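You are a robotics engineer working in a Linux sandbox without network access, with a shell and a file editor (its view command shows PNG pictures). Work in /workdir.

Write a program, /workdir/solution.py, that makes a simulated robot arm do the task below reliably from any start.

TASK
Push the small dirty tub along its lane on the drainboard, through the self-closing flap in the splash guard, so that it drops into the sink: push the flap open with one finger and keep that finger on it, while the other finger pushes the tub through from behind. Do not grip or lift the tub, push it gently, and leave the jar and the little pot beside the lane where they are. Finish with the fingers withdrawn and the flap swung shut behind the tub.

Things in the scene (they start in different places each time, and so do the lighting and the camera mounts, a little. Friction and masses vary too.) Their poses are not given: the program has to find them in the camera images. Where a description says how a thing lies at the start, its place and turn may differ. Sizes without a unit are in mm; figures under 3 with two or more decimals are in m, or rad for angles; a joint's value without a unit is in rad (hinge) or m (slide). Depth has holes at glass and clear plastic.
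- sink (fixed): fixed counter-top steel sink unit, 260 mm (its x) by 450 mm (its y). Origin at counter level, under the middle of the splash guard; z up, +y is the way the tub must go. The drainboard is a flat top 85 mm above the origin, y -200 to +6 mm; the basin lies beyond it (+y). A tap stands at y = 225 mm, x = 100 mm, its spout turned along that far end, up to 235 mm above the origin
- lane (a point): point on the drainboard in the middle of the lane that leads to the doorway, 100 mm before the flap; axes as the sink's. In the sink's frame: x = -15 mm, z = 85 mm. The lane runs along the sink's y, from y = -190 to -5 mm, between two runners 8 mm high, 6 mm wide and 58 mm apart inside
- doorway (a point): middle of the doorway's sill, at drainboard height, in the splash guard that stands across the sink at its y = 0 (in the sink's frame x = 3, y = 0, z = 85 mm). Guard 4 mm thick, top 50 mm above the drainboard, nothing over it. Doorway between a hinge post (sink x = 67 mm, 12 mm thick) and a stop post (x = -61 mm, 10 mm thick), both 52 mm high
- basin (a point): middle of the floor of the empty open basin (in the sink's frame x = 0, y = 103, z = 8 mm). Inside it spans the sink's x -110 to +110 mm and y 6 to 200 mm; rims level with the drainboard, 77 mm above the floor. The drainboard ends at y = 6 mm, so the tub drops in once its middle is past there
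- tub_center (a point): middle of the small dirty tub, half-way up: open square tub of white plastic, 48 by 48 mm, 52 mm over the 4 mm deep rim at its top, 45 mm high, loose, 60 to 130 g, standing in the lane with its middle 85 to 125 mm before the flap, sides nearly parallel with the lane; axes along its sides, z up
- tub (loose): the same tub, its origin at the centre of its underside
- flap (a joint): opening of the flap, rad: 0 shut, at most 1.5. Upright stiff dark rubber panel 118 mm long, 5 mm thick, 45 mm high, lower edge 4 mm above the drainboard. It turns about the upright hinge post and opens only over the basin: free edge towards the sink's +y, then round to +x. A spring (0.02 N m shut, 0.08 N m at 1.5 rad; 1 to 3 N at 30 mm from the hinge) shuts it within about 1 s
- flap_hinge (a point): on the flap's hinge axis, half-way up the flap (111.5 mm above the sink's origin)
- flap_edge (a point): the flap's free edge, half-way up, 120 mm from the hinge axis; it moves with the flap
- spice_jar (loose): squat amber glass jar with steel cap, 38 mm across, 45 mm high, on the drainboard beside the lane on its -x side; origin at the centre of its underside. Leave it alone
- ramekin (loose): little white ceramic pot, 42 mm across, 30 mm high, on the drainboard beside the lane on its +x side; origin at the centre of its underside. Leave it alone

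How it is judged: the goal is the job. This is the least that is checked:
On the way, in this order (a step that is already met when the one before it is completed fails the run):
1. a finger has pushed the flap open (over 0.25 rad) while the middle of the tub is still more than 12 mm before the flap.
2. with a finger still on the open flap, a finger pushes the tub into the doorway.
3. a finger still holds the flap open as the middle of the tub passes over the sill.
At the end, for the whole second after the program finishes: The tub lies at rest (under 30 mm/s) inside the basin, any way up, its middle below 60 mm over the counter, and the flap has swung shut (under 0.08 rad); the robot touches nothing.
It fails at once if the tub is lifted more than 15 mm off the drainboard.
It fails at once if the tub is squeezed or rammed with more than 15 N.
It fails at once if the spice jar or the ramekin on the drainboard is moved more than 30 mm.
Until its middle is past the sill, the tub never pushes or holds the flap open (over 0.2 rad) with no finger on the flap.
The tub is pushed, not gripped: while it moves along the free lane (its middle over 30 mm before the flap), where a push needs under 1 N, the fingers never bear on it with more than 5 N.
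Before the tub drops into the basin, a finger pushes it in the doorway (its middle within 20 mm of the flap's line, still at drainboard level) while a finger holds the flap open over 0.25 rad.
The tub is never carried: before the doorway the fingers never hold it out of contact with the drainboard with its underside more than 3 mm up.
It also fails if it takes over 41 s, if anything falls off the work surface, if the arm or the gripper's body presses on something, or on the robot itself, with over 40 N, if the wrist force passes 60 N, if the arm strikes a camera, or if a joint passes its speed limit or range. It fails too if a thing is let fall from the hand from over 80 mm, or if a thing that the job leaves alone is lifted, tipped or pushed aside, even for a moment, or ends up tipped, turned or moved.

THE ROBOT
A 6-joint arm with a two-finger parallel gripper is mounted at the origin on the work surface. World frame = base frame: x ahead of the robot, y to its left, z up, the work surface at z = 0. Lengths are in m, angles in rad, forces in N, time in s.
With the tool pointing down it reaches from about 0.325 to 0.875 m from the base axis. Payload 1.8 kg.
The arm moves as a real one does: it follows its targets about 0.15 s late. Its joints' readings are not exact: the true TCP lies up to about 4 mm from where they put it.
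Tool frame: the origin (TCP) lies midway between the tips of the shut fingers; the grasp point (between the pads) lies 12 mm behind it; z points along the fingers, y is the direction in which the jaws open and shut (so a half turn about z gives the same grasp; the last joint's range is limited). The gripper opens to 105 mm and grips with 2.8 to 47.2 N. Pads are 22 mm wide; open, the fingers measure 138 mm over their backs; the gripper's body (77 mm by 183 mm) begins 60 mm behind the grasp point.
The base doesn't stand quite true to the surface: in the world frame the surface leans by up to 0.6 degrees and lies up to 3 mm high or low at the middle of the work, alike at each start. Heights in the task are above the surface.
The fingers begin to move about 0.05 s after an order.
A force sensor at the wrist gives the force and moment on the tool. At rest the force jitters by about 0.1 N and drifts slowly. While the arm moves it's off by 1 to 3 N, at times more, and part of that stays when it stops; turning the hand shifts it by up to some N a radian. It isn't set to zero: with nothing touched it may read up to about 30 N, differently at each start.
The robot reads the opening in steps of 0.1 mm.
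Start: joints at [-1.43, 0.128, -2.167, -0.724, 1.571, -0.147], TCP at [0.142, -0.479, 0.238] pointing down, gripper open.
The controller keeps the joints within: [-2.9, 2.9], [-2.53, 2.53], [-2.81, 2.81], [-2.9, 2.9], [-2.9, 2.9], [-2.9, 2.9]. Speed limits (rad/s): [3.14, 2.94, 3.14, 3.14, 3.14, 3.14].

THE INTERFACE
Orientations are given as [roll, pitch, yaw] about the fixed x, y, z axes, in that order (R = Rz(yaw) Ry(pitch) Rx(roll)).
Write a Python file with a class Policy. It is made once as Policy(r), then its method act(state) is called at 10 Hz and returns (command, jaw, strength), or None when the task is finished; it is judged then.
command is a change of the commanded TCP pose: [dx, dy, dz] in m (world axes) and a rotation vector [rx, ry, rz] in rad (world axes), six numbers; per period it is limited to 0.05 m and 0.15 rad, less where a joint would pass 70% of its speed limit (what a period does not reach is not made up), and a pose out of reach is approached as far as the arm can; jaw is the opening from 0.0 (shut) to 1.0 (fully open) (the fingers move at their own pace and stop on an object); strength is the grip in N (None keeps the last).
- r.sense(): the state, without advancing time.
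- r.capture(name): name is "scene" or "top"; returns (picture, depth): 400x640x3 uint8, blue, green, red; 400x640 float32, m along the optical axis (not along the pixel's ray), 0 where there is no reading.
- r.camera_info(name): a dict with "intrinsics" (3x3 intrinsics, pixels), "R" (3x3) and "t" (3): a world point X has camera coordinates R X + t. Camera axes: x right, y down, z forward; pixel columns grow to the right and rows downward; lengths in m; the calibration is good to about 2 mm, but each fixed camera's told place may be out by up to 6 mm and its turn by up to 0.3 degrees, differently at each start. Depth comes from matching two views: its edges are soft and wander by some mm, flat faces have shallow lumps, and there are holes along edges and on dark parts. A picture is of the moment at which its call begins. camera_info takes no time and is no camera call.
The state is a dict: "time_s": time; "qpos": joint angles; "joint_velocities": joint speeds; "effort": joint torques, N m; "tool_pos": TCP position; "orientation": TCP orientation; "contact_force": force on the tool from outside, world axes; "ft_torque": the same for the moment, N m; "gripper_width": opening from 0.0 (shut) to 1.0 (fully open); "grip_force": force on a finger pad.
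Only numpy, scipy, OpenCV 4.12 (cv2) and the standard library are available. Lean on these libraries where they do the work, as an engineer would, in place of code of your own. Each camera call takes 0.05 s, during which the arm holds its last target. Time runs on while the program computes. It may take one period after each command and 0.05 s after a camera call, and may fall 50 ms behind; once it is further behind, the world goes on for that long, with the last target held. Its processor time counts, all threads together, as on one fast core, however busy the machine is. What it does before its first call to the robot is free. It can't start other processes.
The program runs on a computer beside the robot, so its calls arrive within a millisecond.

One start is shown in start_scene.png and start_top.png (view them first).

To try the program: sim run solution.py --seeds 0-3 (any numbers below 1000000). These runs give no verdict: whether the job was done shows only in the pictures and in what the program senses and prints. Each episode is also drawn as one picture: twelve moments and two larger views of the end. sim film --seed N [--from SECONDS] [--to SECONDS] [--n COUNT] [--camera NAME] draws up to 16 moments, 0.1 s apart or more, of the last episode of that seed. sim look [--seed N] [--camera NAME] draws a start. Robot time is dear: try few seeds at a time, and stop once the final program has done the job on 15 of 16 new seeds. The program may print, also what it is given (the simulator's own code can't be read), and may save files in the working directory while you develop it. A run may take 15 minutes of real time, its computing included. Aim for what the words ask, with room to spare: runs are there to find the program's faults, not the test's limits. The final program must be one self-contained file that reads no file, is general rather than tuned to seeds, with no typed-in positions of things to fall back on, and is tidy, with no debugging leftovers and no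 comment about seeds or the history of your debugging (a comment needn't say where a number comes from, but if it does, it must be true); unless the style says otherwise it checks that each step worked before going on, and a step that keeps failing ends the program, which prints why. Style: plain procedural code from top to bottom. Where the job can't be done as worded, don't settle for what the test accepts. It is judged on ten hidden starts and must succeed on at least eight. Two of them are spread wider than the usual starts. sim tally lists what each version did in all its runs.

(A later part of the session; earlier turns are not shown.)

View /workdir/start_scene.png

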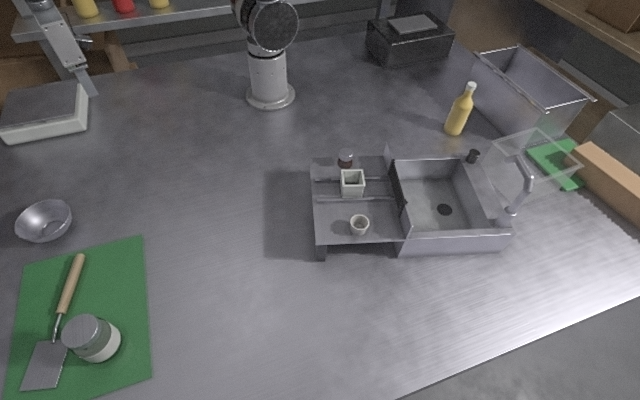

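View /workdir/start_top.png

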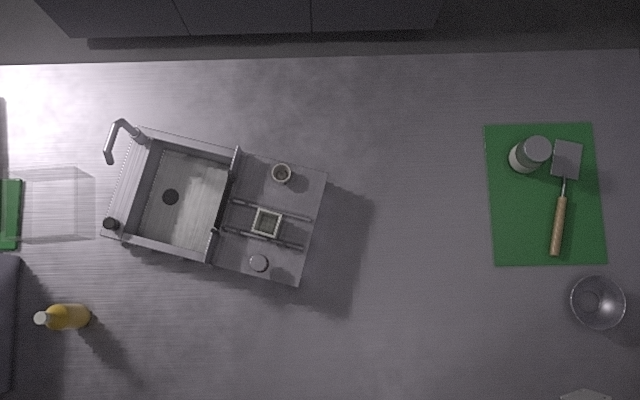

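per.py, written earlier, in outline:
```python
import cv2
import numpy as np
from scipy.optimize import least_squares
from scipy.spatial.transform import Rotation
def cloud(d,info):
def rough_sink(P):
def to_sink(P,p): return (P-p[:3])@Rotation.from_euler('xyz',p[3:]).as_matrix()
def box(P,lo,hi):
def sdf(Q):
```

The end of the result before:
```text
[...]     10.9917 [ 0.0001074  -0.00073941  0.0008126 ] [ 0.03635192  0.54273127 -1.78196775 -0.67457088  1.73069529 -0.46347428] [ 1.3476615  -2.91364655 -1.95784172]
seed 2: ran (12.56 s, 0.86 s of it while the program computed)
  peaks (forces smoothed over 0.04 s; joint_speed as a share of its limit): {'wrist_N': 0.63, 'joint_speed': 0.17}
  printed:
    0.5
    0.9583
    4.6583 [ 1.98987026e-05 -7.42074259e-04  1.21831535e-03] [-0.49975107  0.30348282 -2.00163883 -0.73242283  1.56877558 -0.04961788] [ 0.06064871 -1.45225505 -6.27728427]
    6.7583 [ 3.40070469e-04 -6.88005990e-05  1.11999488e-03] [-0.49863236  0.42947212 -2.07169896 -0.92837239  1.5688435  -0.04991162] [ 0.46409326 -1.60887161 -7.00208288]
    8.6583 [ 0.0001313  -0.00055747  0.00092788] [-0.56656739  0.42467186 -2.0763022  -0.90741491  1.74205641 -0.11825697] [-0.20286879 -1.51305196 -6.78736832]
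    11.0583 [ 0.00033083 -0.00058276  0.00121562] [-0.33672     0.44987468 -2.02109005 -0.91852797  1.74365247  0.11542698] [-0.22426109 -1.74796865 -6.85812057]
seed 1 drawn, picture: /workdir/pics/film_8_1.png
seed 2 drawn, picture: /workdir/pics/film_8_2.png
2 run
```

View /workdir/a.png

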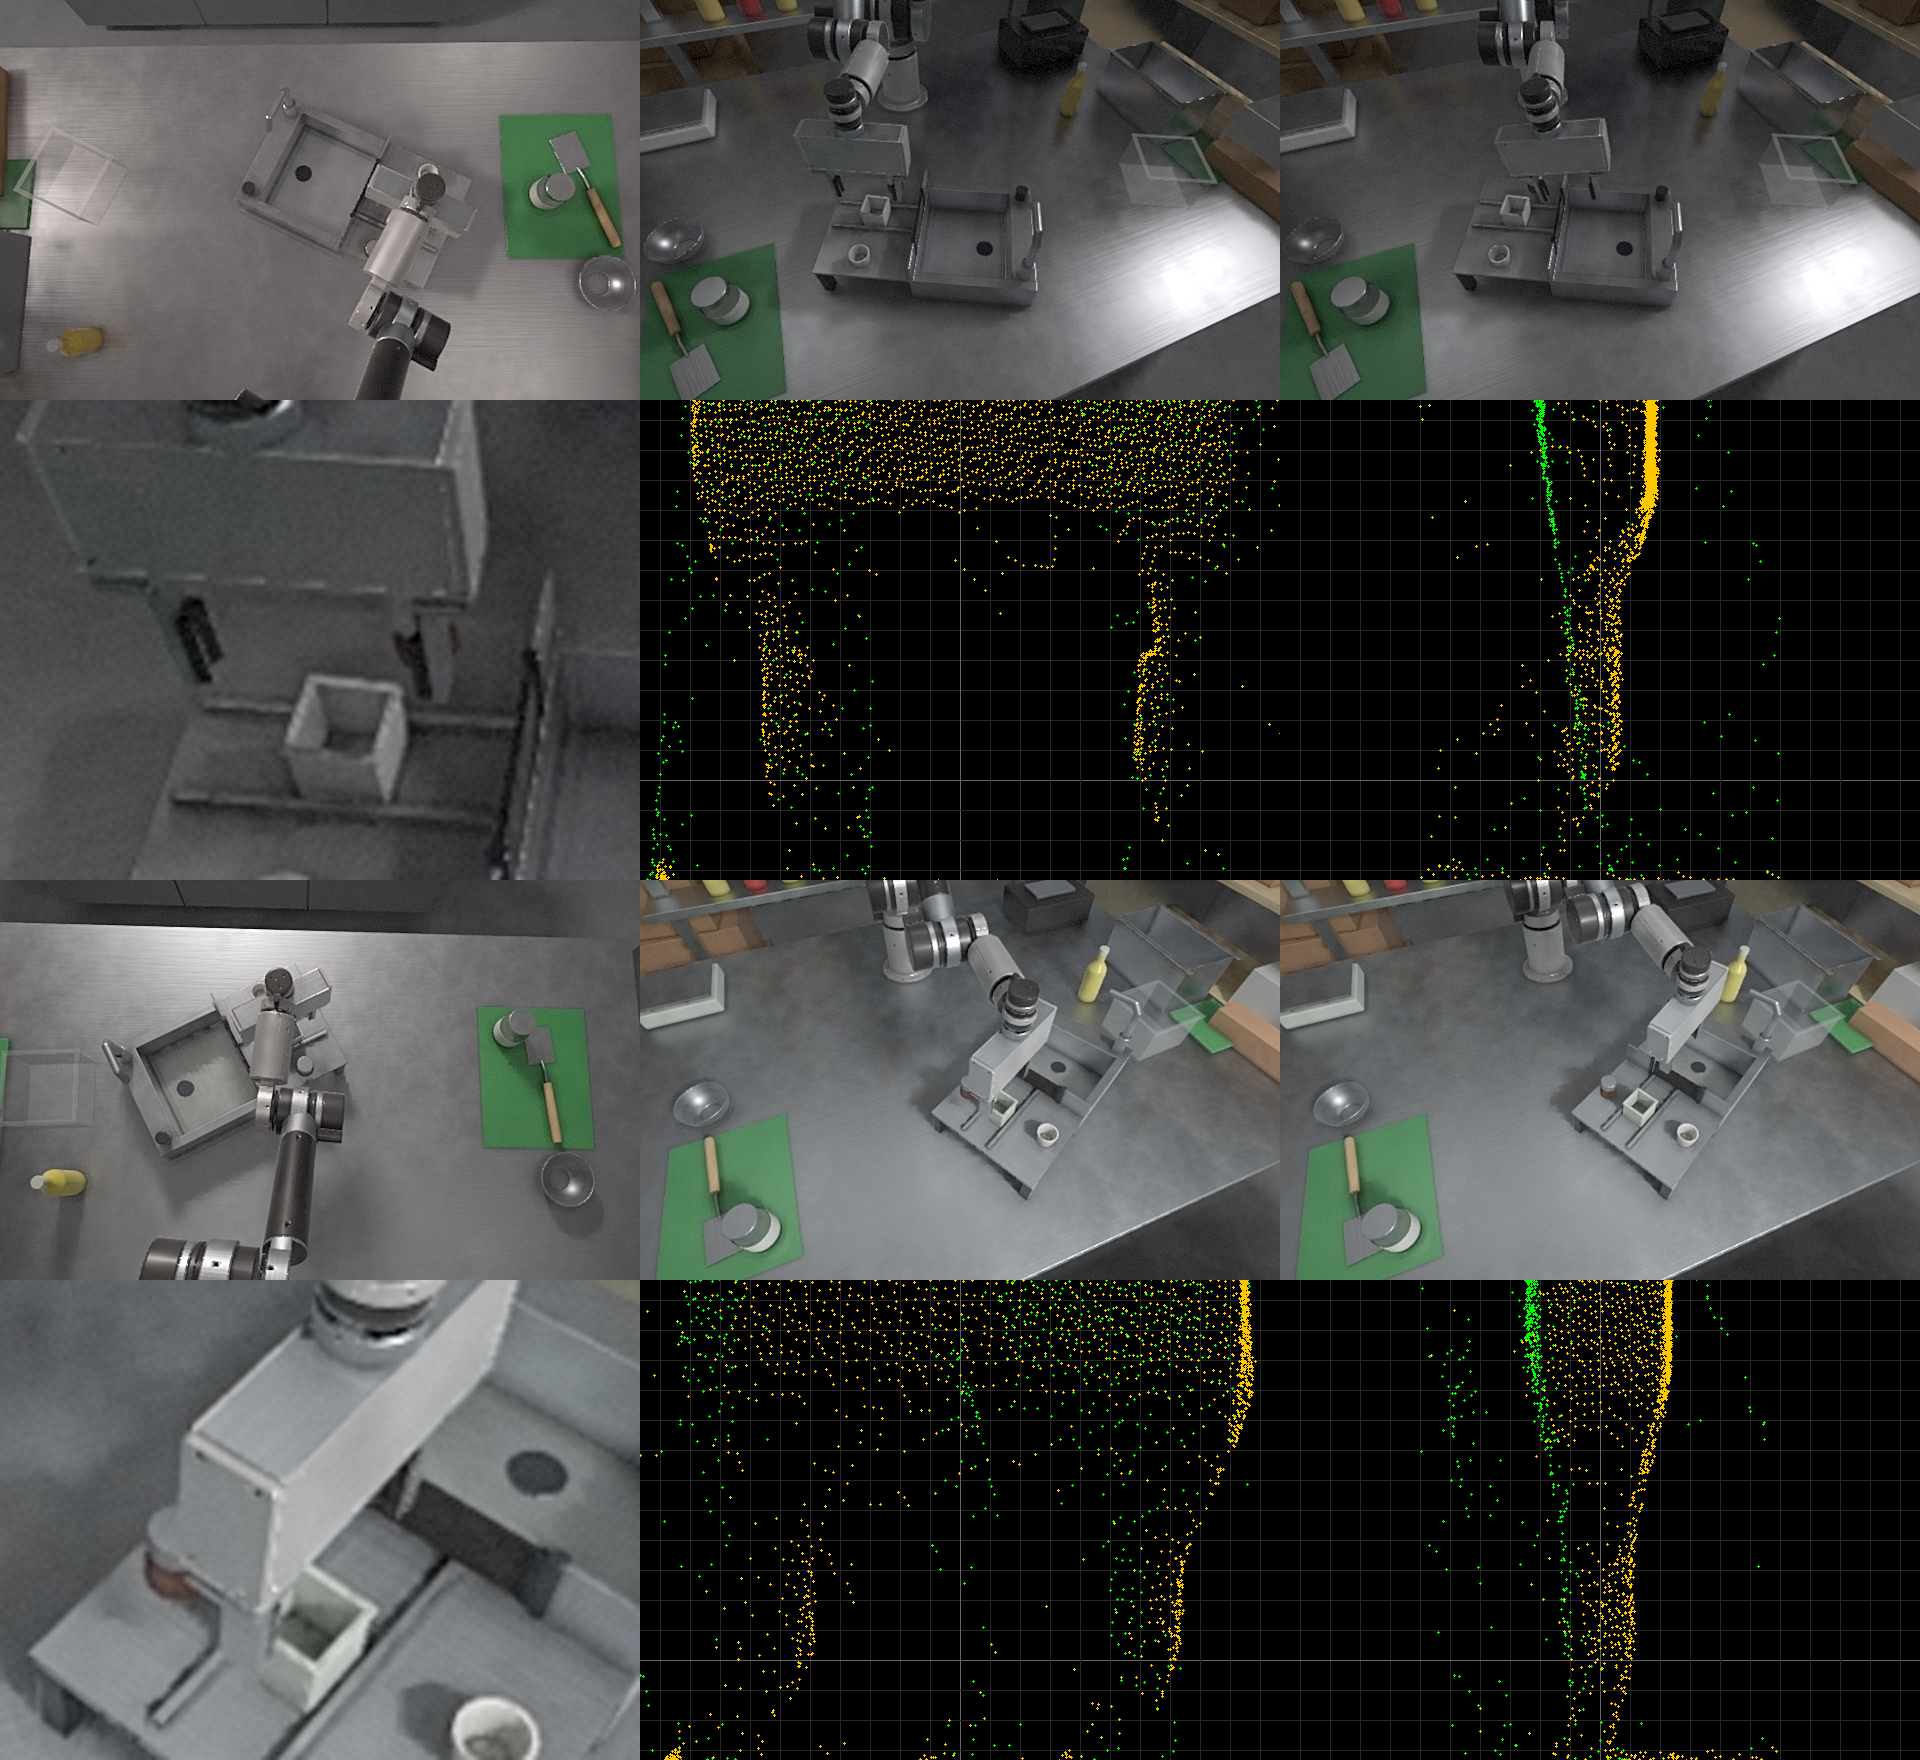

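```bash
cd /workdir; cp per.py try1.py; cat >> try1.py <<'E'
import pickle
np.set_printoptions(precision=2,suppress=True,linewidth=200)
def run(r):
    d={n+'_info':r.camera_info(n) for n in('top','scene')}
    C={n:cloud(r.capture(n)[1],d[n+'_info']) for n in('top','scene')}
    s,p0=rough_sink(C['top']);ps={n:fit(C[n],p0)[0] for n in C};d['ps']=ps
    Q=to_sink(C['top'],ps['top']);Q=Q[box(Q,(-.045,-.19,.115),(.015,-.02,.14))<0];e=np.percentile(Q[:,:2],[2,98],axis=0);print(e*1e3);yc=e[:,1].mean()
    p=(ps['top']+ps['scene'])/2;Rs=Rotation.from_euler('xyz',p[3:]);d['shots']=[];jaw=.8;L=.0176
    for y,z,N,shot in((yc,.23,30,0),(yc,.107,22,1),(-.035+L,.107,35,1),(.016+L,.107,30,1),(-.075,.107,25,0),(-.075,.23,12,0),(-.2,.25,12,1)):
        st=r.sense();P=Rs.apply((-.013,y,z))+p[:3];Q=Rs*Rotation.from_euler('x',188,degrees=True)
        step=np.r_[P-st['tool_pos'],(Q*Rotation.from_euler('xyz',st['orientation']).inv()).as_rotvec()];F=[]
        for w in np.r_[np.diff(.5-.5*np.cos(np.linspace(0,np.pi,N+1))),np.zeros(5)]:
            yield step*w,jaw,10
            F.append(Rs.inv().apply(r.sense()['contact_force']-st['contact_force']))
        st=r.sense();print(st['time_s'],(st['tool_pos']-P)*1e3,np.abs(F).max(0),np.array(F)[::2,1])
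        if shot: d['shots'].append((st,r.capture('top'),r.capture('scene')))
    pickle.dump(d,open('/workdir/data/t%d.pkl'%(p[5]>0),'wb'))
class Policy:
    def __init__(s,r): s.g=run(r)
    def act(s,st): return next(s.g,None)
E
sim run try1.py --seeds 1-2
```

```text
seed 1: ran (22.75 s, 0.85 s of it while the program computed)
  peaks (forces smoothed over 0.04 s; joint_speed as a share of its limit): {'wrist_N': 1.02, 'joint_speed': 0.25}
  printed:
    [[ -39.11 -130.22]
     [  12.64  -82.79]]
    4.45 [-0.04 -0.57  1.43] [2.38 1.93 1.93] [ 0.01  0.17  0.26  1.33  0.39  0.44  0.   -0.35  0.82  0.41 -0.03  1.61  1.66  1.61  1.63  1.92  1.37  1.58]
    7.15 [ 0.23  0.21 -0.3 ] [1.02 0.71 0.74] [-0.01  0.11 -0.61 -0.17 -0.71 -0.42  0.5   0.36  0.12 -0.14  0.3  -0.05  0.03  0.02]
    11.25 [-0.05 -0.16 -0.19] [0.88 1.25 0.8 ] [-0.2  -0.24 -0.84 -0.67 -0.31 -0.26 -0.07 -0.4  -0.19 -0.61 -0.8  -0.52 -0.69 -1.   -1.15 -1.25 -1.   -1.07 -1.09 -1.15]
    14.85 [-0.03  0.07  0.01] [1.17 0.77 0.89] [ 0.07  0.13 -0.   -0.01  0.32  0.11  0.46  0.24  0.42  0.48  0.    0.07  0.45  0.29  0.43  0.7   0.34  0.62]
    17.95 [-0.01  0.13  0.03] [0.84 1.37 0.67] [0.31 0.14 0.36 0.95 0.93 0.68 0.94 0.67 0.45 0.6  0.71 0.7  0.88 0.75 0.89]
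    19.65 [-0.06 -0.63 -0.48] [0.74 0.89 0.77] [-0.07 -0.58  0.06 -0.3  -0.07 -0.15 -0.73 -0.89 -0.63]
    21.35 [0.07 0.6  0.89] [0.78 1.03 0.7 ] [-0.06  0.78  0.81  0.24  0.07 -0.02 -0.01  0.09  0.23]
seed 2: ran (22.73 s, 0.83 s of it while the program computed)
  peaks (forces smoothed over 0.04 s; joint_speed as a share of its limit): {'wrist_N': 1.12, 'joint_speed': 0.16}
  printed:
    [[ -40.85 -120.14]
     [  10.82  -71.83]]
    4.4333 [ 0.03 -0.71  1.2 ] [1.06 1.05 1.47] [ 0.22 -0.34 -0.6  -0.6   0.01  0.2   0.51 -0.28 -0.59  0.29  0.11 -1.05  0.61  0.12  0.38  0.22 -0.09  0.18]
    7.1333 [0.35 0.57 0.  ] [0.89 0.83 0.95] [ 0.16  0.26 -0.11 -0.46  0.06 -0.02 -0.3  -0.83 -0.23  0.22  0.04  0.16  0.14  0.3 ]
    11.2333 [-0.35 -0.46 -0.32] [0.59 1.48 0.85] [ 0.25  0.14  0.02 -0.59 -0.16 -0.24  0.   -0.37 -0.06 -0.9  -0.68 -1.23 -1.12 -1.39 -1.26 -0.98 -1.22 -0.8  -1.2  -1.23]
    14.8333 [0.09 0.15 0.09] [0.69 0.67 0.89] [ 0.03 -0.18 -0.07 -0.12 -0.06 -0.32 -0.67  0.04  0.18  0.05 -0.33  0.13 -0.16  0.07  0.56  0.28  0.32  0.36]
    17.9333 [-0.04 -0.02 -0.02] [0.97 0.83 0.5 ] [-0.17 -0.2   0.77  0.44  0.72  0.07  0.02  0.5   0.22  0.19  0.35  0.83  0.32  0.36  0.6 ]
    19.6333 [-0.38 -0.08 -0.26] [0.5  0.77 1.22] [-0.25  0.2   0.42  0.08  0.53 -0.07 -0.18  0.05 -0.09]
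    21.3333 [0.41 0.18 0.09] [0.64 1.59 0.75] [-0.15  0.46  0.44 -0.29  0.3  -0.17  0.17  0.44  0.51]
seed 1 drawn, picture: /workdir/pics/film_10_1.png
seed 2 drawn, picture: /workdir/pics/film_10_2.png
2 run
```

View /workdir/pics/film_10_2.png

```bash
cd /workdir; sim film --seed 2 --from 8.5 --to 14.5 --n 16; sim film --seed 2 --camera x
```

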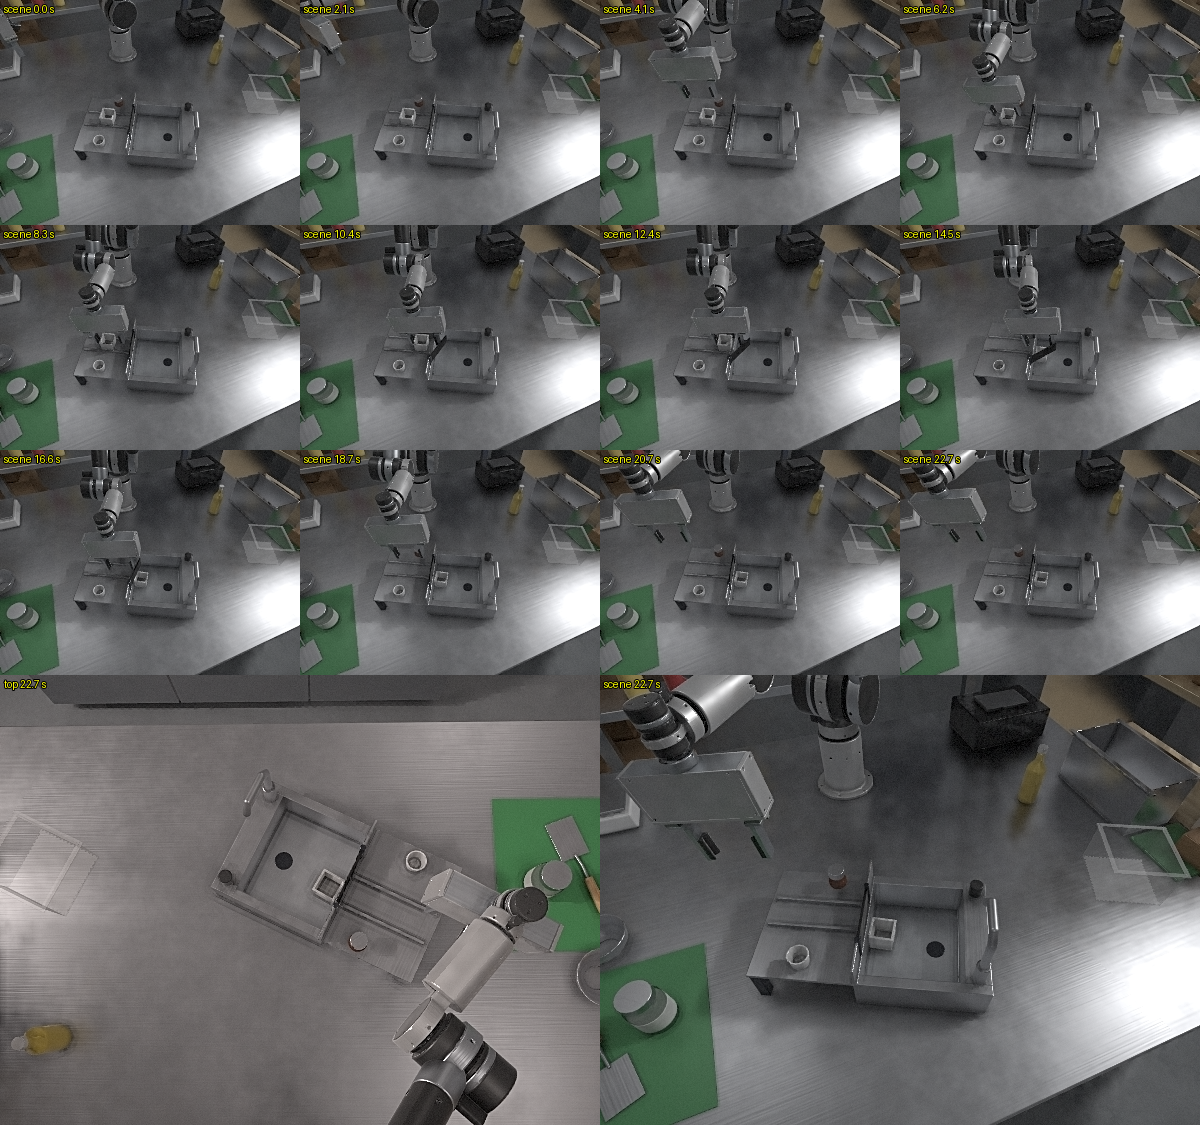

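```text
picture: /workdir/pics/part_0_2.png
refused: cameras: scene, top
```

```bash
cd /workdir; cat > t3.py <<'E'
from per import *
import pickle
rows=[]
for h in(0,1):
    d=pickle.load(open(f'data/t{h}.pkl','rb'))
    for n,k in(('scene',2),('top',1)):
        I=d[n+'_info'];c=I['intrinsics']@(I['R']@(d['ps'][n][:3]+[0,0,.11])+I['t']);u,v=(c[:2]/c[2]).astype(int)
        rows.append(np.hstack([cv2.normalize(cv2.resize(s[k][0][v-50:v+50,u-65:u+55],None,fx=4,fy=4,interpolation=cv2.INTER_CUBIC),None,0,300,cv2.NORM_MINMAX) for s in d['shots']]))
cv2.imwrite('a.png',np.vstack(rows))
E
python3 t3.py
```

View /workdir/a.png

View /workdir/pics/part_0_2.png

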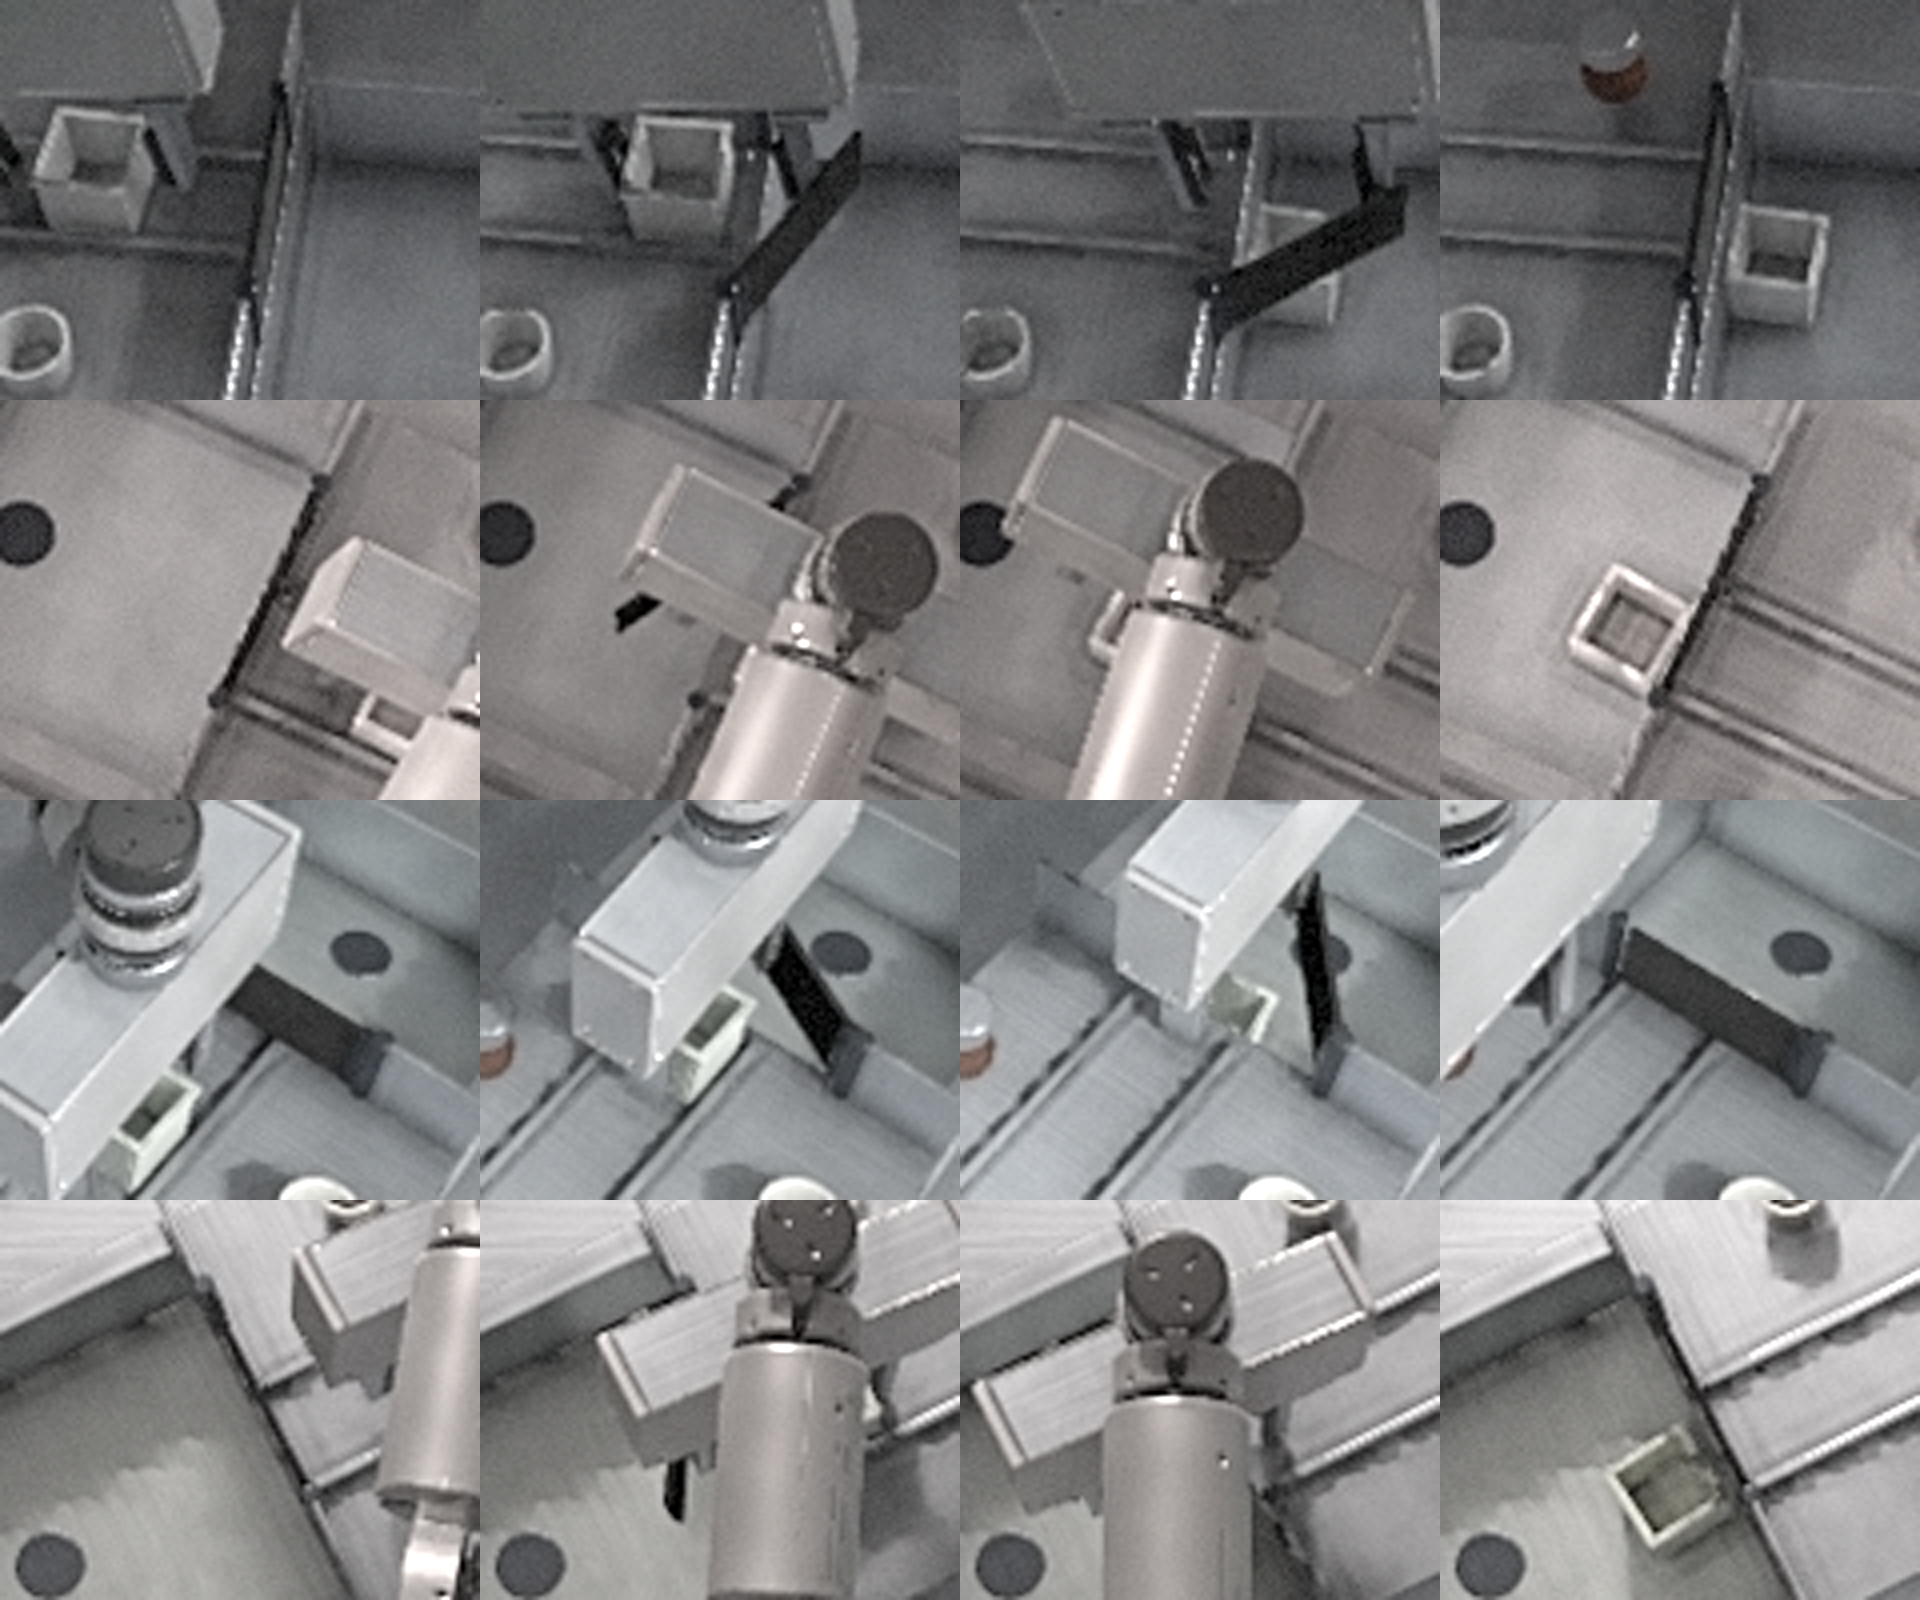

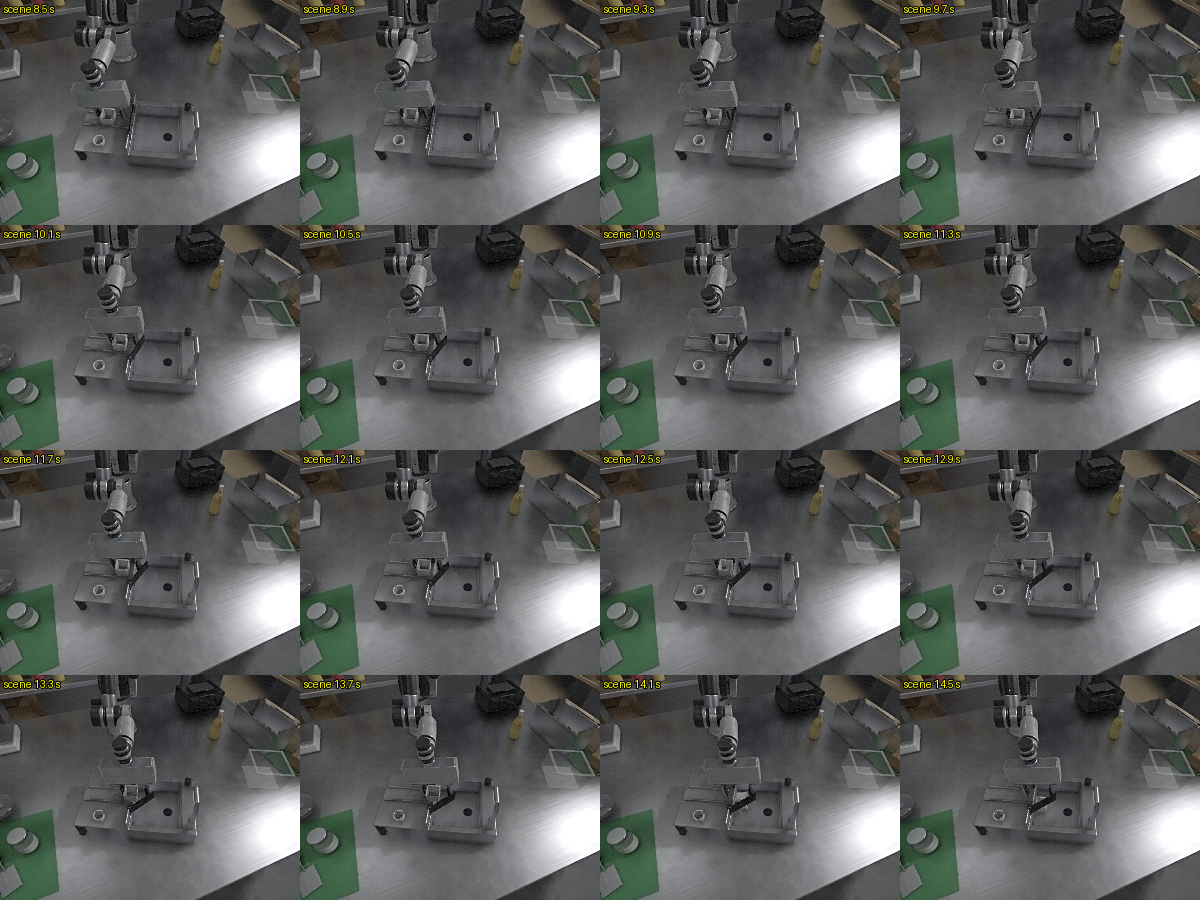

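```bash
cd /workdir; sed -e "s/^            F.append/            if y>0.02: d.setdefault('mov',[]).append((to_sink(r.sense()['tool_pos'],p)[1]-L,r.capture('scene')[0]))\n            F.append/" -e "s#data/t%d#data/m%d#" try1.py > try2.py; sim run try2.py --seeds 4 | head -3
cat > t4.py <<'E'
from per import *
import pickle
d=pickle.load(open(f'data/m0.pkl','rb'));n='scene'
I=d[n+'_info'];c=I['intrinsics']@(I['R']@(d['ps'][n][:3]+[0,0,.11])+I['t']);u,v=(c[:2]/c[2]).astype(int)
o=[cv2.putText(cv2.normalize(cv2.resize(im[v-35:v+35,u-25:u+55],None,fx=5,fy=5,interpolation=cv2.INTER_CUBIC),None,0,300,cv2.NORM_MINMAX),'%.1f'%(y*1e3),(5,25),0,.8,(0,255,255),2) for y,im in d['mov'][16:32]]
cv2.imwrite('a.png',np.vstack([np.hstack(o[i:i+4]) for i in range(0,16,4)]))
rows=[]
for f in('t0','t1','m0'):
    d=pickle.load(open(f'data/{f}.pkl','rb'));o=[]
    for s in d['shots']:
        im=np.zeros((560,440,3),'u1')
        for g in range(-160,121,20): cv2.line(im,(220+2*g,0),(220+2*g,560),(40+60*(g==0),)*3);cv2.line(im,(0,240-2*g),(640,240-2*g),(40+60*(g==0),)*3)
        for n,k,col in(('top',1,(0,255,0)),('scene',2,(0,200,255))):
            Q=to_sink(cloud(s[k][1],d[n+'_info']),d['ps'][n])
            for q in Q[(Q[:,2]>.105)&(Q[:,2]<.138)]: cv2.circle(im,(int(220+2000*q[0]),int(240-2000*q[1])),1,col,-1)
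        o.append(im)
    rows.append(np.hstack(o))
cv2.imwrite('b.png',np.vstack(rows))
E
python3 t4.py
```

View /workdir/a.png

View /workdir/b.png

```text
seed 4: ran (24.37 s, 0.72 s of it while the program computed)
  peaks (forces smoothed over 0.04 s; joint_speed as a share of its limit): {'wrist_N': 1.12, 'joint_speed': 0.17}
  printed:
```

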